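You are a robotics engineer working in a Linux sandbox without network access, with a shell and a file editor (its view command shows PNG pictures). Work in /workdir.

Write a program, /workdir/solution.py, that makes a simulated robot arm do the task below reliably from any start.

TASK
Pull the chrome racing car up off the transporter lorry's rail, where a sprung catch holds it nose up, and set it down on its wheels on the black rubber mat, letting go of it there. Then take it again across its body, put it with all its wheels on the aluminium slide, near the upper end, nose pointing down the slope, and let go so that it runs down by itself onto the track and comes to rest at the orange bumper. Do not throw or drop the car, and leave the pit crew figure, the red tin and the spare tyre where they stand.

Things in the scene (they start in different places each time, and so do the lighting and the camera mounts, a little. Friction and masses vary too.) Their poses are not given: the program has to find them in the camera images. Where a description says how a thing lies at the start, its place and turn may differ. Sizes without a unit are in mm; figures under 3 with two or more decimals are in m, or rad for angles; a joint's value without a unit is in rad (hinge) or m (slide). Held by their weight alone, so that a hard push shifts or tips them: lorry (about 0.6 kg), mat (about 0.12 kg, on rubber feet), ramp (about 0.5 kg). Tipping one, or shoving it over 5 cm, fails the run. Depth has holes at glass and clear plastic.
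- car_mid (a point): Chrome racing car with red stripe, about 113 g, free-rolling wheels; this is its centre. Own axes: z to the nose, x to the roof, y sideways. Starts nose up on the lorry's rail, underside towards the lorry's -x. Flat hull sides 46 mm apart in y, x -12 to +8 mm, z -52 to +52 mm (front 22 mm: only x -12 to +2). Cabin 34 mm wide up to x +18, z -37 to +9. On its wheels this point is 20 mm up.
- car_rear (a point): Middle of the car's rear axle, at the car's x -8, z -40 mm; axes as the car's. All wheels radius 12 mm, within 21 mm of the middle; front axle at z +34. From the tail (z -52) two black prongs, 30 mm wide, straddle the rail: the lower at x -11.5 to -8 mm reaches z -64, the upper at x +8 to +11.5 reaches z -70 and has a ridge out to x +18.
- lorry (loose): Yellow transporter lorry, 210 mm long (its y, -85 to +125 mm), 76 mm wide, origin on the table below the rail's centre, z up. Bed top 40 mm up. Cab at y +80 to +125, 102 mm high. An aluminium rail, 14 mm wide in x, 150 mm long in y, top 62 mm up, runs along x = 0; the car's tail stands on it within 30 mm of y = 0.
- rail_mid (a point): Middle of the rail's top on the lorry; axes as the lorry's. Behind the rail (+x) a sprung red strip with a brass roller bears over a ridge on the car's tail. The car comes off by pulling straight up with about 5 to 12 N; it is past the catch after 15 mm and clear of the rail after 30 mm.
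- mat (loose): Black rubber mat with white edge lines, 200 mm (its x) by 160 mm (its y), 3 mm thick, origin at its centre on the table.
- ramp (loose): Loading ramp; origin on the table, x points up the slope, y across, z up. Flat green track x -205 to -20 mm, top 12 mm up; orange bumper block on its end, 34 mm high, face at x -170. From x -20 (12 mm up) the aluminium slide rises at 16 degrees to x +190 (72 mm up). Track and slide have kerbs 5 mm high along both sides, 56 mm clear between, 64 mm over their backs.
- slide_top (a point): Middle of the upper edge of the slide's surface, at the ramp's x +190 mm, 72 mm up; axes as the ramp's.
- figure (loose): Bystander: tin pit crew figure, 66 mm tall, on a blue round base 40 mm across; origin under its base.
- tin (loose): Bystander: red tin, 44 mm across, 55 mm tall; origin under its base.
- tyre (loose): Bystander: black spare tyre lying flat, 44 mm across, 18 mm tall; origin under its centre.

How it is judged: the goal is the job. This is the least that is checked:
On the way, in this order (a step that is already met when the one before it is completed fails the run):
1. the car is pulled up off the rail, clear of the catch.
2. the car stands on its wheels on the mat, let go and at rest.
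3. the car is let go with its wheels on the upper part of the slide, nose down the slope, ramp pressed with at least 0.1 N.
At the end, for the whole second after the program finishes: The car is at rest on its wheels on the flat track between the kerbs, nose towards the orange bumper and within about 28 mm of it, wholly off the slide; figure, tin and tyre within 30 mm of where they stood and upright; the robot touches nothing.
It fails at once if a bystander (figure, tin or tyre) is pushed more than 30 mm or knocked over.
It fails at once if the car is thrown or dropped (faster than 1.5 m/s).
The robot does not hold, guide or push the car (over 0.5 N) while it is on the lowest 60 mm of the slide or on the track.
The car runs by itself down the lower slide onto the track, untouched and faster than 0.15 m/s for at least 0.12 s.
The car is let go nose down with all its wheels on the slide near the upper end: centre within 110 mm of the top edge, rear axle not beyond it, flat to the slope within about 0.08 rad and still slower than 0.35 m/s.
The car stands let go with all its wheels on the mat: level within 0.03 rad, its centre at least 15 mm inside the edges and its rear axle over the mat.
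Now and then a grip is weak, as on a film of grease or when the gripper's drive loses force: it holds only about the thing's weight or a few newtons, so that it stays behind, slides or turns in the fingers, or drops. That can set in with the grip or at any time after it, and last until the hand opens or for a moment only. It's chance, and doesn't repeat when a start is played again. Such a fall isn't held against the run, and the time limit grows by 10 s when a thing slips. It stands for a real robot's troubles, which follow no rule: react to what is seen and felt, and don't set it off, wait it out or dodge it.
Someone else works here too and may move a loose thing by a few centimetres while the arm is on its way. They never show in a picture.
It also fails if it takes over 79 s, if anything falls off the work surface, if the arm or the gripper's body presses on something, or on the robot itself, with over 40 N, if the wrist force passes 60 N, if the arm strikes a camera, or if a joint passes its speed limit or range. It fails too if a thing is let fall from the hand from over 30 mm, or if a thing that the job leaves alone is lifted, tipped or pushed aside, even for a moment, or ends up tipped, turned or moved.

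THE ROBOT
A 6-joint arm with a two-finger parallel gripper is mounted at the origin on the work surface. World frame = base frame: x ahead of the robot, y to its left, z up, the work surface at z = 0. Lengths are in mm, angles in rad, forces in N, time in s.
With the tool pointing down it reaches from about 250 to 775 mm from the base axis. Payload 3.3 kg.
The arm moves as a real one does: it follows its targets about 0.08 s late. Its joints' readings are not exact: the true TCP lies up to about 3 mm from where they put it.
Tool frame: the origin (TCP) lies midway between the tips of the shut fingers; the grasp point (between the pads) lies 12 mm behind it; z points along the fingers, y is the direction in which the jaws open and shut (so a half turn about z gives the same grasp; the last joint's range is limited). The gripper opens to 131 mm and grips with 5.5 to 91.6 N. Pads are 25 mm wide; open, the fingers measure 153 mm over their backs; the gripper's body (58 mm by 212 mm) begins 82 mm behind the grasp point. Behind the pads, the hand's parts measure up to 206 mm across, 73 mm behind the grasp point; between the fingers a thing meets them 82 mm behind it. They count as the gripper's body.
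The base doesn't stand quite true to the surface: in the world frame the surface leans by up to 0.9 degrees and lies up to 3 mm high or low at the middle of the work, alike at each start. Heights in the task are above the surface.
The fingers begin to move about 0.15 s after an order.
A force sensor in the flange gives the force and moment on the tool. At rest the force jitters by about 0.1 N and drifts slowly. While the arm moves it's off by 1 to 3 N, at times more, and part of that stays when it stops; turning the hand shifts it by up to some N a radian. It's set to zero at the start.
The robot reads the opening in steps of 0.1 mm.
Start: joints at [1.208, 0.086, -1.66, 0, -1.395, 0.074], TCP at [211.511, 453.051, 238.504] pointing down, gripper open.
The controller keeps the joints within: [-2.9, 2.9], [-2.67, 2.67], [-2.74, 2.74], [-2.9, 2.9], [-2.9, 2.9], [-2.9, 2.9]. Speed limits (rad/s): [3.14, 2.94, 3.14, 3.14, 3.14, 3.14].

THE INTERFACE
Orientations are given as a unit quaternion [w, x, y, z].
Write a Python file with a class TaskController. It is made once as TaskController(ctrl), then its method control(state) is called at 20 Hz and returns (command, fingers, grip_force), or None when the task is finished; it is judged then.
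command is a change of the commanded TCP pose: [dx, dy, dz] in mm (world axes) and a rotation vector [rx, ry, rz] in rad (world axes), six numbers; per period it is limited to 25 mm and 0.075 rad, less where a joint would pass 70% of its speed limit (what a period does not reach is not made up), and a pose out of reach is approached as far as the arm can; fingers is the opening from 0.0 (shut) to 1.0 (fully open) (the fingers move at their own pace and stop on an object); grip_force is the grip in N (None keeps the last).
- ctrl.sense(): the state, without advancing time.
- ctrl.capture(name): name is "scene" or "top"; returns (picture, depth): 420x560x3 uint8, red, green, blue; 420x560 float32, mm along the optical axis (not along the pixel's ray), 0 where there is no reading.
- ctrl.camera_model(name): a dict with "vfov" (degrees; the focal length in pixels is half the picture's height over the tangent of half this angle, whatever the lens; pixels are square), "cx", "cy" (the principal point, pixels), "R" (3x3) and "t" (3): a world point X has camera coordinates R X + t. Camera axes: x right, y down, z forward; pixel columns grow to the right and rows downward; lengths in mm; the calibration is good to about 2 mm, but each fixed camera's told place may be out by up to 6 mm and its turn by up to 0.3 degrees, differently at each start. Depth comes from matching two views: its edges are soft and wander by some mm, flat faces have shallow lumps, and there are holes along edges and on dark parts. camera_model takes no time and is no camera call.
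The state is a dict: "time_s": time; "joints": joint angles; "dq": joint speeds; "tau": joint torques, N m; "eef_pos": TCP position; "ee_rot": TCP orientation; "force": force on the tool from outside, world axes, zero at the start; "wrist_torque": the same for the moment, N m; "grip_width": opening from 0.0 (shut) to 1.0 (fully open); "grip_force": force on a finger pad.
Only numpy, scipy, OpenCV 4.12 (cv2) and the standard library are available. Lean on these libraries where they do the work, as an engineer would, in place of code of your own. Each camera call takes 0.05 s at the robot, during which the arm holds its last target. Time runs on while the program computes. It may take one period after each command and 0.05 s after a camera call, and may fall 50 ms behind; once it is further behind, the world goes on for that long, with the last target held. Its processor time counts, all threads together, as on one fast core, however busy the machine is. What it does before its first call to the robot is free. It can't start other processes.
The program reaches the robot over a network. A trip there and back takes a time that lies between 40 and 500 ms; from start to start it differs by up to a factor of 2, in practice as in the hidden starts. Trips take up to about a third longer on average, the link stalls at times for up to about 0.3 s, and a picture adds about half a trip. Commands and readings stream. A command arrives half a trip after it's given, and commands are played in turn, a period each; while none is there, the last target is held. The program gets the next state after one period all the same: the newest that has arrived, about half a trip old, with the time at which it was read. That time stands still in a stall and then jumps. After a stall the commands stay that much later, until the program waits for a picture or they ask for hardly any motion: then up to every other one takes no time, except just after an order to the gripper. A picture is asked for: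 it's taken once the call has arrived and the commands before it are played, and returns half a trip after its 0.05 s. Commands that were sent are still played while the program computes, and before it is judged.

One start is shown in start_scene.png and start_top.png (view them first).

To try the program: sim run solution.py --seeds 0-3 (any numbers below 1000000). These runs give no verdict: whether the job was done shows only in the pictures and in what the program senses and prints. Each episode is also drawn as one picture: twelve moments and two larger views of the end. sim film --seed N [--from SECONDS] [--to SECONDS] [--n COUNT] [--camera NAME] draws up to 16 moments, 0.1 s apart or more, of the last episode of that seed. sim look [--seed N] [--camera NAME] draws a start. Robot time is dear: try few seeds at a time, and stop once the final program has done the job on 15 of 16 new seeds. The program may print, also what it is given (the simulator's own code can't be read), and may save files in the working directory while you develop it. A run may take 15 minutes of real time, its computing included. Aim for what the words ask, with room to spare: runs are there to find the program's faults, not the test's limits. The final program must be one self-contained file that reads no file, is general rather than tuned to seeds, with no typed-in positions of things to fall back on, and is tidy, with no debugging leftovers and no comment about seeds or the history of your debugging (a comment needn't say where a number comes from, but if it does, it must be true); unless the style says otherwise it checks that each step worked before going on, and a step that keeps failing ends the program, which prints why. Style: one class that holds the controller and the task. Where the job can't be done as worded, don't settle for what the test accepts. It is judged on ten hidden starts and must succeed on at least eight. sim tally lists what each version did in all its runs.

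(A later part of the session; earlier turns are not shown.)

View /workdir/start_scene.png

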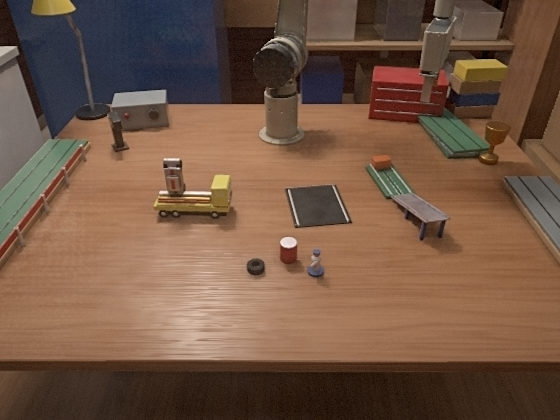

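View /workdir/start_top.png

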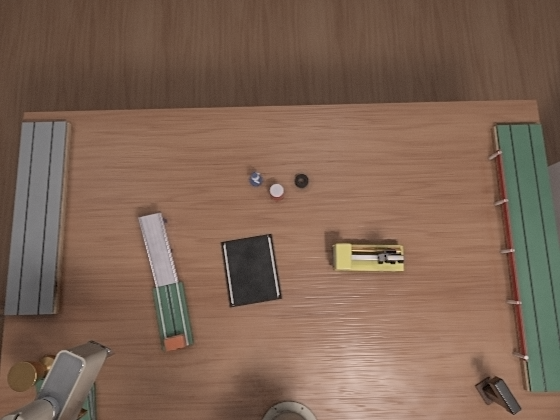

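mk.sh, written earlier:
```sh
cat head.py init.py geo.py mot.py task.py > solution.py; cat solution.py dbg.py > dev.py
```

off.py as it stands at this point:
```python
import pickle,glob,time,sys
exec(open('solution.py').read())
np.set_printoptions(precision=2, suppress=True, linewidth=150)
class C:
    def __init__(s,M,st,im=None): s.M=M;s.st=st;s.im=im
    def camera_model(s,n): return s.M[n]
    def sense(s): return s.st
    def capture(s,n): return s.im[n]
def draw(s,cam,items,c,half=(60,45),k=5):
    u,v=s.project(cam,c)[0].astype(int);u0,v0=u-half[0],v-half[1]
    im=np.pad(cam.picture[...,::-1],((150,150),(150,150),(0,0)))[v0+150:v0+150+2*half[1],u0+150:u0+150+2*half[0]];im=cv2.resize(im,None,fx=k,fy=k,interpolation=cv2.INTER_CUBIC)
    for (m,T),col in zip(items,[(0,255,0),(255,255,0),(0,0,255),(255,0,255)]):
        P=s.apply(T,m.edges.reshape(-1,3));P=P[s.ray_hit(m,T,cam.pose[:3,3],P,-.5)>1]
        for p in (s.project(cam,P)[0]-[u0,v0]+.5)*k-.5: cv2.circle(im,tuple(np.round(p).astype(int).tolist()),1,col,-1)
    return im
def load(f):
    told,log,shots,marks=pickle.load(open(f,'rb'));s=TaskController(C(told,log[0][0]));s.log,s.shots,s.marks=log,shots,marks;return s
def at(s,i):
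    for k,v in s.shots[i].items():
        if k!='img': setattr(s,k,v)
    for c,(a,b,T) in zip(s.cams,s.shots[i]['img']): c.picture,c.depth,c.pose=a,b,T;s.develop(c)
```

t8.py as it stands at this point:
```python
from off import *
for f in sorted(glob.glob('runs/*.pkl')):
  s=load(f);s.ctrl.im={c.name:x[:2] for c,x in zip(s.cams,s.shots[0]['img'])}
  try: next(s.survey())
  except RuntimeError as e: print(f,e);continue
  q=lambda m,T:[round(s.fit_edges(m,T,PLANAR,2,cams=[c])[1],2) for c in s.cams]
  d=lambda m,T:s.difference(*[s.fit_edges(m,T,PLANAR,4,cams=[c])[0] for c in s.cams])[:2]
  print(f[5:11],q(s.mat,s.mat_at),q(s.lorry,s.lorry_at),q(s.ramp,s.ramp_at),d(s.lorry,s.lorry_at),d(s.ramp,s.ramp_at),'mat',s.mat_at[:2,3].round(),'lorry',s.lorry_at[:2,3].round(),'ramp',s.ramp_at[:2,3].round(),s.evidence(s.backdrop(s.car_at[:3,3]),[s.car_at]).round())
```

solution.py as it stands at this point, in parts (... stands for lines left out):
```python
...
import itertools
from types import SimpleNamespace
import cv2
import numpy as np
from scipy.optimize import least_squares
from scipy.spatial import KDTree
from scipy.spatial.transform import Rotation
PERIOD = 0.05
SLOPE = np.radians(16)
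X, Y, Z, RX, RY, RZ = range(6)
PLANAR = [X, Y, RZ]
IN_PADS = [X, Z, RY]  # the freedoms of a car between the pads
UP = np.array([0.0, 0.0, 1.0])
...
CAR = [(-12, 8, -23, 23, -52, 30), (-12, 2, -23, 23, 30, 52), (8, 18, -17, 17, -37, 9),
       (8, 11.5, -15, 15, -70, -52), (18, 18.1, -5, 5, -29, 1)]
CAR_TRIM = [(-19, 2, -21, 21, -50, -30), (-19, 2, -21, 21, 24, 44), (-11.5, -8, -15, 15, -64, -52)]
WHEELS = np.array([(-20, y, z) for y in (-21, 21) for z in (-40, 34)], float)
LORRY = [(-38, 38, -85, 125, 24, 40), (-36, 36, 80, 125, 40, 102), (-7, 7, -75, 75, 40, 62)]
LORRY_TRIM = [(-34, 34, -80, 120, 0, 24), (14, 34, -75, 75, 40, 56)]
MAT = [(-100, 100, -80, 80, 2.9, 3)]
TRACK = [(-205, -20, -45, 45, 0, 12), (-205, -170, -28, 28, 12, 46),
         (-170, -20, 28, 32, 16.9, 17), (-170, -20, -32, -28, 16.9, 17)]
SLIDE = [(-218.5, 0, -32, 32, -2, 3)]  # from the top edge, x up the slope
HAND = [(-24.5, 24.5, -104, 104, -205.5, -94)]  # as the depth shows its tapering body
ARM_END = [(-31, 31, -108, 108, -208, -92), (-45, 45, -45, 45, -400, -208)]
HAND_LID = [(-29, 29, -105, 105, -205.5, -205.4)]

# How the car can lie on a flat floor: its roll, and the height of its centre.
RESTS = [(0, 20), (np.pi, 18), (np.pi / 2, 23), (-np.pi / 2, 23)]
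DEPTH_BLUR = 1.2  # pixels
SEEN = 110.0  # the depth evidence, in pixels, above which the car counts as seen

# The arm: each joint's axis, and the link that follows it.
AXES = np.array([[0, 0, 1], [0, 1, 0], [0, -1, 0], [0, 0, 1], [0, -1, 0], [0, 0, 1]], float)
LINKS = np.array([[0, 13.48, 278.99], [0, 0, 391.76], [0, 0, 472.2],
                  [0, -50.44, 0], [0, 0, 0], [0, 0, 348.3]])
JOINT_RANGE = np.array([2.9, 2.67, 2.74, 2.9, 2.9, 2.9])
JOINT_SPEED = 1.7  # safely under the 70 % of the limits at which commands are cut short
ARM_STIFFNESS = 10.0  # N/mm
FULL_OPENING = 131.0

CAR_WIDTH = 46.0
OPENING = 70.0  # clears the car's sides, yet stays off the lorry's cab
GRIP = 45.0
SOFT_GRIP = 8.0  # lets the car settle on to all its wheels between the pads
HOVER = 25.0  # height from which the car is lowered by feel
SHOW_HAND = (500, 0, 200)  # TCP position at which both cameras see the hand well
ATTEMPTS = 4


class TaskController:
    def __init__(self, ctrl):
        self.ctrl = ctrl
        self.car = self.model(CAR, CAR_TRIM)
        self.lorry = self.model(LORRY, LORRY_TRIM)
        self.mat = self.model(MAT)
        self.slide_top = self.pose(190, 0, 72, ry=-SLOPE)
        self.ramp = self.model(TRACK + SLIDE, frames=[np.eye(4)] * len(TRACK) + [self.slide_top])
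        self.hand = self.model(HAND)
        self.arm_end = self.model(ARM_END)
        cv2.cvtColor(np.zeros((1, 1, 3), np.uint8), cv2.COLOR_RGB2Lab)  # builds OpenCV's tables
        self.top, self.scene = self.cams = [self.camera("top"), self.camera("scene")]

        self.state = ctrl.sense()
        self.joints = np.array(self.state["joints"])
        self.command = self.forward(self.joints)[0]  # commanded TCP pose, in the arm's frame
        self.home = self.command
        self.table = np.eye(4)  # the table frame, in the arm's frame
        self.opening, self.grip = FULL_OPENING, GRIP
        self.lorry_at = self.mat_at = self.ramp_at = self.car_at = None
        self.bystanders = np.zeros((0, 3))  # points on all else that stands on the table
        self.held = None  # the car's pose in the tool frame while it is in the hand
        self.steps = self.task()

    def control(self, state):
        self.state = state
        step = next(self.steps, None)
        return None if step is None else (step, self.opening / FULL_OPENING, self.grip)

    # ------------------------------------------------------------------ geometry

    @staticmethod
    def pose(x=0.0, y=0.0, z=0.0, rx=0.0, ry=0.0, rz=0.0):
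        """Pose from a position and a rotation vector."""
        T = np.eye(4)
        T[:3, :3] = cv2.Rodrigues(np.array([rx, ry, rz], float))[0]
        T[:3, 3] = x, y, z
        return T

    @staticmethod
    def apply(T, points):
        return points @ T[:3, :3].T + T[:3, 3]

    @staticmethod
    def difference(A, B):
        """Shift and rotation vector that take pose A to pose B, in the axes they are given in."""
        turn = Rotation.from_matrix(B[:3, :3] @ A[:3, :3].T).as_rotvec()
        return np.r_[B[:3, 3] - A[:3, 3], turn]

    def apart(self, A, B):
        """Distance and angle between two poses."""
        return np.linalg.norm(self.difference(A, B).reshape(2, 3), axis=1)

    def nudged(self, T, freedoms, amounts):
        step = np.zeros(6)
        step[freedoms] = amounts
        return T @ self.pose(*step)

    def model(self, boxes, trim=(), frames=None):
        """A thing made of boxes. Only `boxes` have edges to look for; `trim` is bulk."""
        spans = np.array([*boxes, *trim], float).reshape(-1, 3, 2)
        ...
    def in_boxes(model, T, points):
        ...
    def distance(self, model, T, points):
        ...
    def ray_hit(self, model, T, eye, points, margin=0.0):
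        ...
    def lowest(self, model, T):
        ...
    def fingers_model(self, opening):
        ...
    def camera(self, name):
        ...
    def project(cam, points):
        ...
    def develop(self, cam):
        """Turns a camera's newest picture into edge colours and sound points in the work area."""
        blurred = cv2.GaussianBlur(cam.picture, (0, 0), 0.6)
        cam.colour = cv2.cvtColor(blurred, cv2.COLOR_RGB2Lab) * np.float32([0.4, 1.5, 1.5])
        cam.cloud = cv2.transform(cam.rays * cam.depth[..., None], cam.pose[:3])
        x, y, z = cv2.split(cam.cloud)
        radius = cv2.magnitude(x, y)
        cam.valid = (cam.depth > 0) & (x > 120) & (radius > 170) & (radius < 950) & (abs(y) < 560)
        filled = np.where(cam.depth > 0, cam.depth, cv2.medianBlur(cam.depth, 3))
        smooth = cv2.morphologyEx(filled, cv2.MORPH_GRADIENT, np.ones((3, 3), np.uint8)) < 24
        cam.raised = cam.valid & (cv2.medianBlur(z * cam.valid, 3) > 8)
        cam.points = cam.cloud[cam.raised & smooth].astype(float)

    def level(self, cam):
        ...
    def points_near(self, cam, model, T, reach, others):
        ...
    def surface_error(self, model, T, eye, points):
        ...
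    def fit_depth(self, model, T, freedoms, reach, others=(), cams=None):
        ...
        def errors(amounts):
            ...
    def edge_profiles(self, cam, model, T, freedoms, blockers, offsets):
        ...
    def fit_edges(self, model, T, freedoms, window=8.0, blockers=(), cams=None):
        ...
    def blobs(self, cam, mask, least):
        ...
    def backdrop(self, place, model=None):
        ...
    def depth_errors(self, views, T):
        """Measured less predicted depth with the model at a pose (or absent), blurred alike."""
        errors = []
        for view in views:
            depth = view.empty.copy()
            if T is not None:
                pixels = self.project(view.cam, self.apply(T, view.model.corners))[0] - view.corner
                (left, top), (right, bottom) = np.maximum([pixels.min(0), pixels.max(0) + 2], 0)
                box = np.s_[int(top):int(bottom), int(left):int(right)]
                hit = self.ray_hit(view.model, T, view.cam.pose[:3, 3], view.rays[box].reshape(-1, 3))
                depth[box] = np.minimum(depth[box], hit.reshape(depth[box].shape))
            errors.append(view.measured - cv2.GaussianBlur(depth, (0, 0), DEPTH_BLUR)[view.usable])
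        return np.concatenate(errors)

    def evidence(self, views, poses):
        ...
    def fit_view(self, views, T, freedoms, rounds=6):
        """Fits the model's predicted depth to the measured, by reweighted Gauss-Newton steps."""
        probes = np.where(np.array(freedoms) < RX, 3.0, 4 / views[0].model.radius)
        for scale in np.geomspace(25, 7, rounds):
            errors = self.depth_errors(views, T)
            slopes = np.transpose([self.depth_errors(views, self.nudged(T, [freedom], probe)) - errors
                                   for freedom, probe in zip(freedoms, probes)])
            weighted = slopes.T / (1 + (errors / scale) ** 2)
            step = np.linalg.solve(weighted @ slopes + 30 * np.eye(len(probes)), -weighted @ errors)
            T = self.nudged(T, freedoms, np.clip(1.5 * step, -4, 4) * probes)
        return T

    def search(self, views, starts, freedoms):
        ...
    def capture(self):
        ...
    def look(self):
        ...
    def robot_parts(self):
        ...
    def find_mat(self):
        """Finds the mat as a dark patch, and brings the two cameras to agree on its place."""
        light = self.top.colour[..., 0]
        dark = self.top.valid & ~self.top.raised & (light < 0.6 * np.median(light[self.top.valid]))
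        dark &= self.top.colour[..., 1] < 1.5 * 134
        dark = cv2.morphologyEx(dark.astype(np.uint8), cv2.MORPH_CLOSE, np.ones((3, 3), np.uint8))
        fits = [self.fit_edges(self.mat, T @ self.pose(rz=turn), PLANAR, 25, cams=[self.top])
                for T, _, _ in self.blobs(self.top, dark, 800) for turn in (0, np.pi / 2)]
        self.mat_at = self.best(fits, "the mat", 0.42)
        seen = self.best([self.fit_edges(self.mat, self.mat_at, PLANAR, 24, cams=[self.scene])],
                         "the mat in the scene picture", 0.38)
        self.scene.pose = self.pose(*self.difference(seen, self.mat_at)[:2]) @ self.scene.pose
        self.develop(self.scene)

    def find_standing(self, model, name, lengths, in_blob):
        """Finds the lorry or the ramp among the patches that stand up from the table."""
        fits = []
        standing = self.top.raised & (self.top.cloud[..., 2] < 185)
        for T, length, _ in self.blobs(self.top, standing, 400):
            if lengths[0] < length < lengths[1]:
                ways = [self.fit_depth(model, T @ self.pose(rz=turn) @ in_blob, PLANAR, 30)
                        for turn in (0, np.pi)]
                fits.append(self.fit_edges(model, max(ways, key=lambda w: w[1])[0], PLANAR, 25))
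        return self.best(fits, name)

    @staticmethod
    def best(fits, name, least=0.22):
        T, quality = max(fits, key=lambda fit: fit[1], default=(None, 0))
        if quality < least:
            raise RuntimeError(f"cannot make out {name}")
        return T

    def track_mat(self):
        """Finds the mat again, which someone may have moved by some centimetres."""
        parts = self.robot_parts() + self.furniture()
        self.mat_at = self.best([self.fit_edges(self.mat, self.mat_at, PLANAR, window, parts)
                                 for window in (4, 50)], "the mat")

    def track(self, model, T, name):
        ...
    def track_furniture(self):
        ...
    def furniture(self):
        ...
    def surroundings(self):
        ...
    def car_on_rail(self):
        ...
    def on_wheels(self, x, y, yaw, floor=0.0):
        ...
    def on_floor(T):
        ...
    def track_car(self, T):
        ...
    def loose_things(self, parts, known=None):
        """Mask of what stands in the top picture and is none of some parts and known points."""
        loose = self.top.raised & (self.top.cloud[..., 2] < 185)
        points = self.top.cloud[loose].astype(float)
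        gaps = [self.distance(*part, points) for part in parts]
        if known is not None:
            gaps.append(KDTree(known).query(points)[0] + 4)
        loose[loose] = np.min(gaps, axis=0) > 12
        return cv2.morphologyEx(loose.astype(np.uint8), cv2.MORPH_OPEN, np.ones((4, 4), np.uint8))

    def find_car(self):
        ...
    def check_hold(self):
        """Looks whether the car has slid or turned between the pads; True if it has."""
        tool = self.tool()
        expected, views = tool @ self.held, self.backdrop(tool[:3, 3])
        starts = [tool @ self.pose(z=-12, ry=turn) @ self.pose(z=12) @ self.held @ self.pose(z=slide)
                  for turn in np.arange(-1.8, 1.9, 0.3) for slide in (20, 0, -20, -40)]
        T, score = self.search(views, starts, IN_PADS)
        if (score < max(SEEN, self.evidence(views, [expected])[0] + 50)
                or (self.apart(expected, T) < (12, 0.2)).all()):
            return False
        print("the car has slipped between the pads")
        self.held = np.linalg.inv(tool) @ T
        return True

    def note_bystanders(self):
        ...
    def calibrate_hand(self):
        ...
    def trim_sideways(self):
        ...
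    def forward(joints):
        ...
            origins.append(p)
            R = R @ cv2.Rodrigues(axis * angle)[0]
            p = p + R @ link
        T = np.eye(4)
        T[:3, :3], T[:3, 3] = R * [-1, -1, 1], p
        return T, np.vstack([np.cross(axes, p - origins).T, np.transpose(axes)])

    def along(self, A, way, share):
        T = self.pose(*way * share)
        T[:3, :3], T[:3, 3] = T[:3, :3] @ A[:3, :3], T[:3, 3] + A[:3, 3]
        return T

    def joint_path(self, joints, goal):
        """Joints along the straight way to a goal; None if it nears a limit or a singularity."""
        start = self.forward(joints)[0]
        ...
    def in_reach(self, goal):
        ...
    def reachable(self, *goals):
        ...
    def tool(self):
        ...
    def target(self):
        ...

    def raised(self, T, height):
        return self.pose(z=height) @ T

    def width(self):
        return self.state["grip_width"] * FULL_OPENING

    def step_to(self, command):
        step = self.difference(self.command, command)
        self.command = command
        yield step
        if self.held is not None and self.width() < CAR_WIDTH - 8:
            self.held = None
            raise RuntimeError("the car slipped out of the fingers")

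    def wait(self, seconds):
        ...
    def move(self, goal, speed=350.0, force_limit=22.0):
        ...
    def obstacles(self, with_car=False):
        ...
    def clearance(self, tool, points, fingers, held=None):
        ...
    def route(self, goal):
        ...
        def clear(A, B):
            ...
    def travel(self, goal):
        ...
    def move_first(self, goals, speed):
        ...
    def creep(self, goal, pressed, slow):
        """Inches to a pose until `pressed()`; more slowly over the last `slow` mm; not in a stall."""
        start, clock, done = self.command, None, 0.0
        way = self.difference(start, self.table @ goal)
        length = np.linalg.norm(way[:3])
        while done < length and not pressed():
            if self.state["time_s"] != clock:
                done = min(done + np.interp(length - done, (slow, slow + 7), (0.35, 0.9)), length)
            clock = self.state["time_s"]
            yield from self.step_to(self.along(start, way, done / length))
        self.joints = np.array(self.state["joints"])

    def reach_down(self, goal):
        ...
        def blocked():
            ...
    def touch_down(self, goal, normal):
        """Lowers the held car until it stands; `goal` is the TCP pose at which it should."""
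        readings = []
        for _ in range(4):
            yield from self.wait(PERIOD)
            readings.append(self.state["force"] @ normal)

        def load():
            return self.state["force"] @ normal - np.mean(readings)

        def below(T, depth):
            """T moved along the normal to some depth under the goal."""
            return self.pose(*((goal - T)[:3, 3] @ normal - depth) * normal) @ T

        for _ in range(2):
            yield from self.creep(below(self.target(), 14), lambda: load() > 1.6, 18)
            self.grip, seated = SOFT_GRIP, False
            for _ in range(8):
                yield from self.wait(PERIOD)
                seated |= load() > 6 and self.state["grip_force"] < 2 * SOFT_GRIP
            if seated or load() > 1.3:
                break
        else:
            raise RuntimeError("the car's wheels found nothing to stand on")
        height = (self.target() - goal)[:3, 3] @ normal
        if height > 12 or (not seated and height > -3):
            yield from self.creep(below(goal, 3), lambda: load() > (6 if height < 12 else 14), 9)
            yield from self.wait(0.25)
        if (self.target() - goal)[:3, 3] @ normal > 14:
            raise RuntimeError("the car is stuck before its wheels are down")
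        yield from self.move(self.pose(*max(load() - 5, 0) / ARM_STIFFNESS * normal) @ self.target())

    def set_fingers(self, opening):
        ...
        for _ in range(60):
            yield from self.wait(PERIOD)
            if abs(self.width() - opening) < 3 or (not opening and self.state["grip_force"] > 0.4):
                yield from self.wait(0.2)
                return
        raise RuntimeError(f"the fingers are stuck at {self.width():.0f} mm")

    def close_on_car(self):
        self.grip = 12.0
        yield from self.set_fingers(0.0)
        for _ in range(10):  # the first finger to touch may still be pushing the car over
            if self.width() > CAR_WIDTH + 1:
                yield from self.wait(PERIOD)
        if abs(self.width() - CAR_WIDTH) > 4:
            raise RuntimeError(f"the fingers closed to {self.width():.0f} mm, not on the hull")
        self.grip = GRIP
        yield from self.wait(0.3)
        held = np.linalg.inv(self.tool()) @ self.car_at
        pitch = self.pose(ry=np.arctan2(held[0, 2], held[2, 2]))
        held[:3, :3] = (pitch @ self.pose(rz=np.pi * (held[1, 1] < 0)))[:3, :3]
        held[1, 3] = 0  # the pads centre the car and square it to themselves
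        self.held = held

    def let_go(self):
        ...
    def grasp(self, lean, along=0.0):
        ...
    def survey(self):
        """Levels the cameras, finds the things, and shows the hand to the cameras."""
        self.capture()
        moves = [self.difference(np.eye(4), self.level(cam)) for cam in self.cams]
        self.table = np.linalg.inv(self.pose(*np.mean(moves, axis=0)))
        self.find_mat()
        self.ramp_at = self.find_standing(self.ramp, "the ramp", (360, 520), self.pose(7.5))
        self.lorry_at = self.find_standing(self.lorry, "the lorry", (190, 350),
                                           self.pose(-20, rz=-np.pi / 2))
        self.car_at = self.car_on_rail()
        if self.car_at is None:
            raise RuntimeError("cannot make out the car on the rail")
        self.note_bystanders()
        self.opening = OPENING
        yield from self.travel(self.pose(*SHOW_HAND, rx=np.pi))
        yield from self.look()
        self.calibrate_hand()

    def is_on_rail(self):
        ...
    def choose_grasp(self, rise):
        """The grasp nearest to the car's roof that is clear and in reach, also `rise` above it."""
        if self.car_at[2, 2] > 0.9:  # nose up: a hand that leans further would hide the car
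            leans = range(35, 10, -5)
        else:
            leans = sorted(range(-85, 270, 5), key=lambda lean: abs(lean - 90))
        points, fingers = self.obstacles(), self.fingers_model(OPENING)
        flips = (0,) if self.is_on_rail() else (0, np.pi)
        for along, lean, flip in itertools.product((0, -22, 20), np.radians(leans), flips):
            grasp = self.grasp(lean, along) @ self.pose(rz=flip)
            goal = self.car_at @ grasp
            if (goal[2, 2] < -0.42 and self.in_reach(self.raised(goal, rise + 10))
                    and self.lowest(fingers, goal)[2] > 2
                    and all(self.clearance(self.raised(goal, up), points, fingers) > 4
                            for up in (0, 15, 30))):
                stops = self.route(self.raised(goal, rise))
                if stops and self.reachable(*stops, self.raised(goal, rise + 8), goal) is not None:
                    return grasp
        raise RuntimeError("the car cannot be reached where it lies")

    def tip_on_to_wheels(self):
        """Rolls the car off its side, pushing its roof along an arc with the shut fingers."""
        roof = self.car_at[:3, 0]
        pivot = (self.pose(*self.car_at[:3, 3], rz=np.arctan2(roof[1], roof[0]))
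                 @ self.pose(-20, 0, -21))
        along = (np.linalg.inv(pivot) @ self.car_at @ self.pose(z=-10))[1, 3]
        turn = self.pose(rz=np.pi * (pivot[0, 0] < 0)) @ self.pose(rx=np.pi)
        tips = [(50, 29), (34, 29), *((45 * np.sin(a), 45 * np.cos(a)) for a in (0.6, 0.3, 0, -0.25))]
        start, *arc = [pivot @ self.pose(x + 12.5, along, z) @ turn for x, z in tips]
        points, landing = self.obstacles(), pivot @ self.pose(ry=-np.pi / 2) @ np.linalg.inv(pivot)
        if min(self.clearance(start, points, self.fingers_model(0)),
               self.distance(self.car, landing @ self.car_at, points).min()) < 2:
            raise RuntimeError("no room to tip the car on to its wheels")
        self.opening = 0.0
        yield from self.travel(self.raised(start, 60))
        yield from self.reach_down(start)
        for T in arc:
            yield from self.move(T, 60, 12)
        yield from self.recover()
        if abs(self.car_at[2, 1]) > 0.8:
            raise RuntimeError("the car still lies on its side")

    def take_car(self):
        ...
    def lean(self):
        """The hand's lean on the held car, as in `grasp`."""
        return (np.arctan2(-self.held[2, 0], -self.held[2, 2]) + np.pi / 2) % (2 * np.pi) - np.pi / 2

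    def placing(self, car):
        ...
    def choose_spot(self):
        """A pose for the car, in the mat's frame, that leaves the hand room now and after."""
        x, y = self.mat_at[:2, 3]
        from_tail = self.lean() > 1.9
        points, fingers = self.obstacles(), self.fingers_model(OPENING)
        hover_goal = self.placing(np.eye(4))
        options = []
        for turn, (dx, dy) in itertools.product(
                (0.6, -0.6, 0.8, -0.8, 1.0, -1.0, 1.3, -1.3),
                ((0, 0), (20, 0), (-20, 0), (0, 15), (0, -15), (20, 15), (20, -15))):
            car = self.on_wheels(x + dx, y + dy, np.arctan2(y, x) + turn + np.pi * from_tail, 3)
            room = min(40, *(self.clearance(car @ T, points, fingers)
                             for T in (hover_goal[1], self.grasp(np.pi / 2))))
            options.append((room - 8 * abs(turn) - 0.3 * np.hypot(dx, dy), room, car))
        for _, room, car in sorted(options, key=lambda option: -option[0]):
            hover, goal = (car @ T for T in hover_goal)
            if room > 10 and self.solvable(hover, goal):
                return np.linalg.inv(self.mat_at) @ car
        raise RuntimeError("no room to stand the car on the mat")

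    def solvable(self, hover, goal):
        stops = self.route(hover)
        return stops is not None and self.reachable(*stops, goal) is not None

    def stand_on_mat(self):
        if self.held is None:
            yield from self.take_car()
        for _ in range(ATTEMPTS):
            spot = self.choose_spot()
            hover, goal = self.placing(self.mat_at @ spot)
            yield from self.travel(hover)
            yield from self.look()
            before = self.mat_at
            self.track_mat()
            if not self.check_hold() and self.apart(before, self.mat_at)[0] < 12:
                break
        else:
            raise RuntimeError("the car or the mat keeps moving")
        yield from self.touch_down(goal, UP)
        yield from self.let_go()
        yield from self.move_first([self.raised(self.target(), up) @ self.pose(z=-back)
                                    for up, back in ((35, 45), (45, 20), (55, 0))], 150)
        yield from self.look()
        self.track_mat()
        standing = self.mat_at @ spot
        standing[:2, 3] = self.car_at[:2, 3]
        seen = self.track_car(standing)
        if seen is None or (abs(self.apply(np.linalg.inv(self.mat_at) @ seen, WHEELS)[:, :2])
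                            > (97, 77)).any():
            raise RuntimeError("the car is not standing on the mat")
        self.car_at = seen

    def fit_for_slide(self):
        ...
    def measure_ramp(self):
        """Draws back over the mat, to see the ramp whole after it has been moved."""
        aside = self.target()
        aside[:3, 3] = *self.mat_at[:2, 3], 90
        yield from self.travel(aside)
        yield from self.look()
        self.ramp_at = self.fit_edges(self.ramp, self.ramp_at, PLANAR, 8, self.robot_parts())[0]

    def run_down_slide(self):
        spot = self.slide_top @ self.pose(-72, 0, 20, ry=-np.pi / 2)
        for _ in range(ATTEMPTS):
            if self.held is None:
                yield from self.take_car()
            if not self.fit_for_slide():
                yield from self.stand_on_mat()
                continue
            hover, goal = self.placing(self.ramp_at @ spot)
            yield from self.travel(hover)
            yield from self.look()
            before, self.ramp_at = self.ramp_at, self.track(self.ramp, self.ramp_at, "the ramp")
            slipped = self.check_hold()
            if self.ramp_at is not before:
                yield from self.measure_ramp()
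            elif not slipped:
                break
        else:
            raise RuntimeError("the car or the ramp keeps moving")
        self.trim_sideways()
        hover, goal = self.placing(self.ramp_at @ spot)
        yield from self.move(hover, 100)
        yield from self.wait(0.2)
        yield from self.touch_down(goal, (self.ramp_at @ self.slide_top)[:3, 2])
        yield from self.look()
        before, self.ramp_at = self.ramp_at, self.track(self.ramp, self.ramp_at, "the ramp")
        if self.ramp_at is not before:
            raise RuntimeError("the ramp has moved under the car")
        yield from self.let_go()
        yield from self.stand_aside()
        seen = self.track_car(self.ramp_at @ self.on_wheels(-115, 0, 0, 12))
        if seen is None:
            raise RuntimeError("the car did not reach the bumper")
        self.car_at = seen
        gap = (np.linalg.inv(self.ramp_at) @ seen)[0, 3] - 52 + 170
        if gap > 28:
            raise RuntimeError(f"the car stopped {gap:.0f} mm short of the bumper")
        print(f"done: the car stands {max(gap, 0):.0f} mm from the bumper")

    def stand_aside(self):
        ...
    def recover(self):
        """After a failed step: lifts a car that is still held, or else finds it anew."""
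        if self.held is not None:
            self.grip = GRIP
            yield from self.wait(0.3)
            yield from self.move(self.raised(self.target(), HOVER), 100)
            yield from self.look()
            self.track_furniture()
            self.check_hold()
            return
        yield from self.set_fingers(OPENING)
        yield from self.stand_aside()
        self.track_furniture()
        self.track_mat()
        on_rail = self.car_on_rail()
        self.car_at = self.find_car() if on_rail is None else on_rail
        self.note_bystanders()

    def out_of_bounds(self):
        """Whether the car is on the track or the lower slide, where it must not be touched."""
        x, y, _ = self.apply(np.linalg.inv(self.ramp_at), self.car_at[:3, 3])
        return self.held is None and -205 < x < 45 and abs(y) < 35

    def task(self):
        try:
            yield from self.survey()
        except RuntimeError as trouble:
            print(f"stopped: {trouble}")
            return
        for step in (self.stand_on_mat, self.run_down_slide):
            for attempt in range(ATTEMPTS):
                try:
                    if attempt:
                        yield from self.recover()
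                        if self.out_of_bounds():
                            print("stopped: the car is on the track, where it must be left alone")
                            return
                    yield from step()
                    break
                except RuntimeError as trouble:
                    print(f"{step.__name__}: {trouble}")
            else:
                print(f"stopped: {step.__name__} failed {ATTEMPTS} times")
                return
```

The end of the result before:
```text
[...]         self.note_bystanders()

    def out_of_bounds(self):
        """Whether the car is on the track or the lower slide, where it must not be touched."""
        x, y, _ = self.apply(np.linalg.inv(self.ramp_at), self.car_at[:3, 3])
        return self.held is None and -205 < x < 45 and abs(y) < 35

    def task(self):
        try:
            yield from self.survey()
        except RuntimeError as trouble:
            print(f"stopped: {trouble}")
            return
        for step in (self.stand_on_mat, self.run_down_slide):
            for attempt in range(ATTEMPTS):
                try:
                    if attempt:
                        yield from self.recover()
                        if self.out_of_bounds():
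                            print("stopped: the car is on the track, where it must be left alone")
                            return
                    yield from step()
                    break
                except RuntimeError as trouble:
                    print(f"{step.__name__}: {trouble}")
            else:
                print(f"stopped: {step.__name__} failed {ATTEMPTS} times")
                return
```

```bash
cd /workdir; export OMP_NUM_THREADS=1 OPENBLAS_NUM_THREADS=1; python3 - <<'E'
def rep(f,*pairs):
    s=open(f).read()
    for a,b in pairs:
        assert a in s,a
        s=s.replace(a,b)
    open(f,'w').write(s)
s=open('mot.py').read()
a=s.index("        light = self.top.colour");b=s.index('        self.mat_at = self.best(fits, "the mat"')
s=s[:a]+'''        light, red = self.top.colour[..., 0], self.top.colour[..., 1] - 128 * LAB_WEIGHTS[1]
        flat = self.top.valid & ~self.top.raised
        grey = flat & (red < 0.45 * np.median(red[flat]))
        fits = []
        for darkness in (0.6, 0.9):
            dark = (grey & (light < darkness * np.median(light[flat]))).astype(np.uint8)
            dark = cv2.morphologyEx(dark, cv2.MORPH_CLOSE, np.ones((3, 3), np.uint8))
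            dark = cv2.morphologyEx(dark, cv2.MORPH_OPEN, np.ones((7, 7), np.uint8))
            fits += [self.fit_edges(self.mat, T @ self.pose(rz=turn), PLANAR, 25, cams=[self.top])
                     for T, _, _ in self.blobs(self.top, dark, 1200) for turn in (0, np.pi / 2)]
'''+s[b:]
a=s.index("    def find_standing");b=s.index("    @staticmethod\n    def best")
s=s[:a]+'''    def find_standing(self, model, name, length, in_patch):
        """Finds the lorry or the ramp among the patches that stand up from the table."""
        fits = []
        standing = self.top.raised & (self.top.cloud[..., 2] < TALLEST)
        for T, size, _ in self.blobs(self.top, standing, 400):
            spare = (size - length) / 2  # a patch is longer where it takes in a neighbour
            if -20 < spare < 70:
                ways = [self.fit_depth(model, T @ self.pose(shift, rz=turn) @ in_patch, PLANAR, 30)
                        for turn in (0, np.pi) for shift in (0, spare - 10, 10 - spare)]
                fits.append(self.fit_edges(model, max(ways, key=lambda w: w[1])[0], PLANAR, 25))
        return self.best(fits, name, 0.28)

'''+s[b:]
open('mot.py','w').write(s)
rep('mot.py',("[..., 2] < 185)","[..., 2] < TALLEST)"),
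 ("    def best(fits, name, least=0.22):\n","    def best(fits, name, least):\n        \"\"\"The best of some (pose, score) pairs, if it is good enough.\"\"\"\n"),
 ('for window in (4, 50)], "the mat")','for window in (4, 50)], "the mat", 0.25)'),
 ("self.width() < CAR_WIDTH - 8:","self.width() < NARROWEST - 4:"),
 ("""        starts = [tool @ self.pose(z=-12, ry=turn) @ self.pose(z=12) @ self.held @ self.pose(z=slide)
""","""        from_pads = self.pose(z=12) @ self.held
        starts = [tool @ self.pose(z=-12, ry=turn) @ from_pads @ self.pose(z=slide)
"""),
 ('"""Inches to a pose until `pressed()`; more slowly over the last `slow` mm; not in a stall."""','"""Inches to a pose until `pressed()`: slower over the last `slow` mm, still in a stall."""'),
 ("        yield from self.move(self.pose(*max(load() - 5, 0) / ARM_STIFFNESS * normal) @ self.target())","        ease = max(load() - 5, 0) / ARM_STIFFNESS\n        yield from self.move(self.pose(*ease * normal) @ self.target())"),
 ("    def along(self, A, way, share):\n","    def along(self, A, way, share):\n        \"\"\"Pose A moved by a share of a `difference`.\"\"\"\n"),
 ("    def step_to(self, command):\n","    def step_to(self, command):\n        \"\"\"Sends one period's command, and notices if the car has left the hand.\"\"\"\n"),
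 ("    def close_on_car(self):\n        self.grip = 12.0\n","    def close_on_car(self):\n        \"\"\"Closes gently, checks the width, squeezes, and notes how the car is held.\"\"\"\n        self.grip = 12.0\n"),
 ('''"""Lowers the held car until it stands; `goal` is the TCP pose at which it should."""''','''"""Lowers the held car until it stands; `goal` is the TCP pose at which it should.

        At the first touch the grip is softened, so that further pressing turns the car between
        the pads until both axles are down and the force rises.
        """'''))
rep('geo.py',("np.float32([0.4, 1.5, 1.5])","LAB_WEIGHTS"),
 ("""            slopes = np.transpose([self.depth_errors(views, self.nudged(T, [freedom], probe)) - errors
                                   for freedom, probe in zip(freedoms, probes)])
""","""            nudged = [self.nudged(T, [freedom], probe) for freedom, probe in zip(freedoms, probes)]
            slopes = np.transpose([self.depth_errors(views, pose) - errors for pose in nudged])
"""),
 ("                hit = self.ray_hit(view.model, T, view.cam.pose[:3, 3], view.rays[box].reshape(-1, 3))\n","                rays = view.rays[box].reshape(-1, 3)\n                hit = self.ray_hit(view.model, T, view.cam.pose[:3, 3], rays)\n"),
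 ("    def nudged(self, T, freedoms, amounts):\n","    def nudged(self, T, freedoms, amounts):\n        \"\"\"A pose moved along and about some of its own axes.\"\"\"\n"))
rep('head.py',("DEPTH_BLUR =","TALLEST = 185.0  # whatever is higher than this is the robot\nLAB_WEIGHTS = np.float32([0.4, 1.5, 1.5])  # hue counts for more than light, which shadows change\nDEPTH_BLUR ="),
 ("CAR_WIDTH = 46.0\n","CAR_WIDTH = 46.0\nNARROWEST = 30.0  # the car's width at its prongs\n"))
rep('init.py',('''        self.top, self.scene = self.cams = [self.camera("top"), self.camera("scene")]
''','''        self.top = self.scene = self.cams = None
'''))
rep('task.py',('''"""Levels the cameras, finds the things, and shows the hand to the cameras."""
        self.capture()
''','''"""Levels the cameras and finds the things."""
        self.top, self.scene = self.cams = [self.camera("top"), self.camera("scene")]
        yield from self.look()
'''),('(360, 520), self.pose(7.5))','395, self.pose(7.5))'),
 ('''(190, 350),
                                           self.pose(-20, rz=-np.pi / 2))''','''210,
                                           self.pose(-20, rz=-np.pi / 2))'''),
 ("        self.note_bystanders()\n        self.opening = OPENING\n","        self.note_bystanders()\n\n    def show_hand(self):\n        \"\"\"Shows the hand to the cameras, to tie what they see to the arm.\"\"\"\n        self.opening = OPENING\n"),
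 ("                if stops and self.reachable(*stops, self.raised(goal, rise + 8), goal) is not None:","                if stops and self.reachable(*stops, self.raised(goal, rise + 8), goal) is not None:"),
 ("        tips = [(50, 29), (34, 29), *((45 * np.sin(a), 45 * np.cos(a)) for a in (0.6, 0.3, 0, -0.25))]\n","        tips = [(50, 29), (34, 29)]\n        tips += [(45 * np.sin(angle), 45 * np.cos(angle)) for angle in (0.6, 0.3, 0, -0.25)]\n"),
 ("        return (np.arctan2(-self.held[2, 0], -self.held[2, 2]) + np.pi / 2) % (2 * np.pi) - np.pi / 2","        return np.pi / 2 + np.arctan2(self.held[2, 2], -self.held[2, 0])"),
 ("-205 < x < 45","-205 < x < 75"),
 ("        hover_goal = self.placing(np.eye(4))\n","        hover, goal = self.placing(np.eye(4))\n"),("hover_goal[1], self.grasp","goal, self.grasp"),
 ("""            hover, goal = (car @ T for T in hover_goal)
            if room > 10 and self.solvable(hover, goal):
""","""            stops = self.route(car @ hover) if room > 10 else None
            if stops and self.reachable(*stops, car @ goal) is not None:
"""),
 ("""    def solvable(self, hover, goal):
        stops = self.route(hover)
        return stops is not None and self.reachable(*stops, goal) is not None

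""",""),
 ("    def stand_on_mat(self):\n","    def stand_on_mat(self):\n        \"\"\"Takes the car, sets it on its wheels on the mat, and checks that it stands there.\"\"\"\n"),
 ("    def run_down_slide(self):\n","    def run_down_slide(self):\n        \"\"\"Takes the car again, lets it go on the slide, and checks where it comes to rest.\"\"\"\n"),
 ('''        before, self.ramp_at = self.ramp_at, self.track(self.ramp, self.ramp_at, "the ramp")
        if self.ramp_at is not before:
            raise''','''        if self.track(self.ramp, self.ramp_at, "the ramp") is not self.ramp_at:
            raise'''),
 ("        gap = (np.linalg.inv(self.ramp_at) @ seen)[0, 3] - 52 + 170\n","        gap = self.apply(np.linalg.inv(self.ramp_at) @ seen, NOSE)[0] - BUMPER_FACE\n"))
rep('head.py',("WHEELS =","NOSE = np.array([0.0, 0.0, 52.0])\nWHEELS ="),("SLIDE = [","BUMPER_FACE = -170.0\nSLIDE = ["))
s=open('task.py').read()
a=s.index("    def task(self):")
s=s[:a]+'''    def task(self):
        """Does the steps in turn, each with a few attempts."""
        handling = (self.stand_on_mat, self.run_down_slide)
        for step in (self.survey, self.show_hand, *handling):
            for attempt in range(ATTEMPTS):
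                try:
                    if attempt and step in handling:
                        yield from self.recover()
                        if self.out_of_bounds():
                            print("stopped: the car is on the track, where it must be left alone")
                            return
                    yield from step()
                    break
                except RuntimeError as trouble:
                    print(f"{step.__name__}: {trouble}")
            else:
                print(f"stopped: {step.__name__} failed {ATTEMPTS} times")
                return
'''
open('task.py','w').write(s)
rep('off.py',("s.log,s.shots,s.marks=log,shots,marks;","s.top,s.scene=s.cams=[s.camera('top'),s.camera('scene')];s.log,s.shots,s.marks=log,shots,marks;"))
E
sh mk.sh; awk 'length>100{print FILENAME": "FNR}' solution.py
cat > t8.py <<'E'
from off import *
for f in sorted(glob.glob('runs/*.pkl')):
  s=load(f);s.ctrl.im={c.name:x[:2] for c,x in zip(s.cams,s.shots[0]['img'])};t=time.process_time()
  try: list(s.survey())
  except RuntimeError as e: print(f,e);continue
  t=time.process_time()-t;c=s.top;flat=c.valid&~c.raised
  k=s.distance(s.mat,s.mat_at@s.pose(),(c.cloud*[1,1,0]+[0,0,3]).reshape(-1,3)).reshape(420,560)<.5;k=cv2.erode(k.astype('u1'),np.ones((9,9)))>0
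  L,r=c.colour[...,0],c.colour[...,1]-192;o=s.shots[1] if len(s.shots)>1 else s.shots[0]
  print(f[5:11],'L %.2f red %.2f (%.0f)'%(np.percentile(L[k],95)/np.median(L[flat]),np.percentile(r[k],95)/np.median(r[flat]),np.median(r[flat])),[round(s.fit_edges(m,T,PLANAR,2)[1],2) for m,T in((s.mat,s.mat_at),(s.lorry,s.lorry_at),(s.ramp,s.ramp_at))],[s.apart(getattr(s,n),o[n])[0].round(1) for n in('mat_at','lorry_at','ramp_at','car_at') if o[n] is not None],round(t,2))
for l in(-80,-25,0,35,90,160,205,260): s.held=np.linalg.inv(s.grasp(np.radians(l)));print(round(np.degrees(s.lean())),end=' ')
E
python3 t8.py | sed 's/np.float64//g'
```

```text
606118 L 0.50 red 0.15 (20) [0.61, 0.41, 0.42] [(0.3), (0.4), (1.0), (0.5)] 0.52
610373 L 0.63 red 0.10 (15) [0.55, 0.41, 0.39] [(0.3), (0.6), (0.5), (0.4)] 0.48
617641 L 0.48 red 0.15 (20) [0.52, 0.44, 0.38] [(0.3), (0.2), (0.0), (0.2)] 0.52
621147 L 0.38 red 0.17 (18) [0.57, 0.44, 0.4] [(0.2), (0.0), (0.7), (0.0)] 0.48
623810 L 0.48 red 0.17 (18) [0.6, 0.4, 0.44] [(0.4), (0.1), (0.4), (0.4)] 0.48
624278 L 0.64 red 0.27 (16) [0.54, 0.42, 0.39] [(0.1), (0.2), (1.1), (1.0)] 0.44
624690 L 0.56 red 0.18 (16) [0.56, 0.42, 0.39] [(0.2), (0.1), (0.4), (0.2)] 0.49
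624923 L 0.59 red 0.27 (16) [0.55, 0.45, 0.41] [(0.4), (0.8), (0.1), (0.7)] 0.45
629001 L 0.46 red 0.17 (18) [0.58, 0.44, 0.43] [(0.9), (0.2), (0.4), (0.9)] 0.48
629988 L 0.55 red 0.08 (18) [0.55, 0.46, 0.42] [(0.4), (0.4), (0.3), (0.6)] 0.47
631068 L 0.57 red 0.23 (20) [0.57, 0.42, 0.37] [(0.1), (0.4), (0.8), (0.6)] 0.47
632021 L 0.41 red 0.14 (21) [0.57, 0.47, 0.41] [(0.0), (0.5), (0.5), (0.5)] 0.42
633179 L 0.55 red 0.17 (18) [0.54, 0.42, 0.39] [(0.3), (0.3), (0.1), (0.2)] 0.39
636281 L 0.42 red 0.15 (20) [0.58, 0.43, 0.39] [(0.2), (0.3), (0.4), (1.2)] 0.42
643392 L 0.45 red 0.33 (18) [0.57, 0.39, 0.39] [(0.3), (0.1), (0.5), (0.2)] 0.37
644529 L 0.67 red 0.27 (16) [0.54, 0.45, 0.4] [(0.6), (0.5), (1.3), (1.0)] 0.36
645403 L 0.65 red 0.18 (16) [0.55, 0.45, 0.37] [(0.5), (0.7), (0.1), (0.4)] 0.4
646686 L 0.56 red 0.18 (16) [0.57, 0.4, 0.4] [(0.4), (0.5), (0.3), (0.4)] 0.35
646804 L 0.49 red 0.17 (18) [0.56, 0.41, 0.4] [(0.2), (0.1), (0.6), (0.0)] 0.43
647267 L 0.52 red 0.33 (18) [0.57, 0.43, 0.35] [(0.2), (0.3), (0.8), (0.1)] 0.38
-80 -25 0 35 90 160 205 260
```

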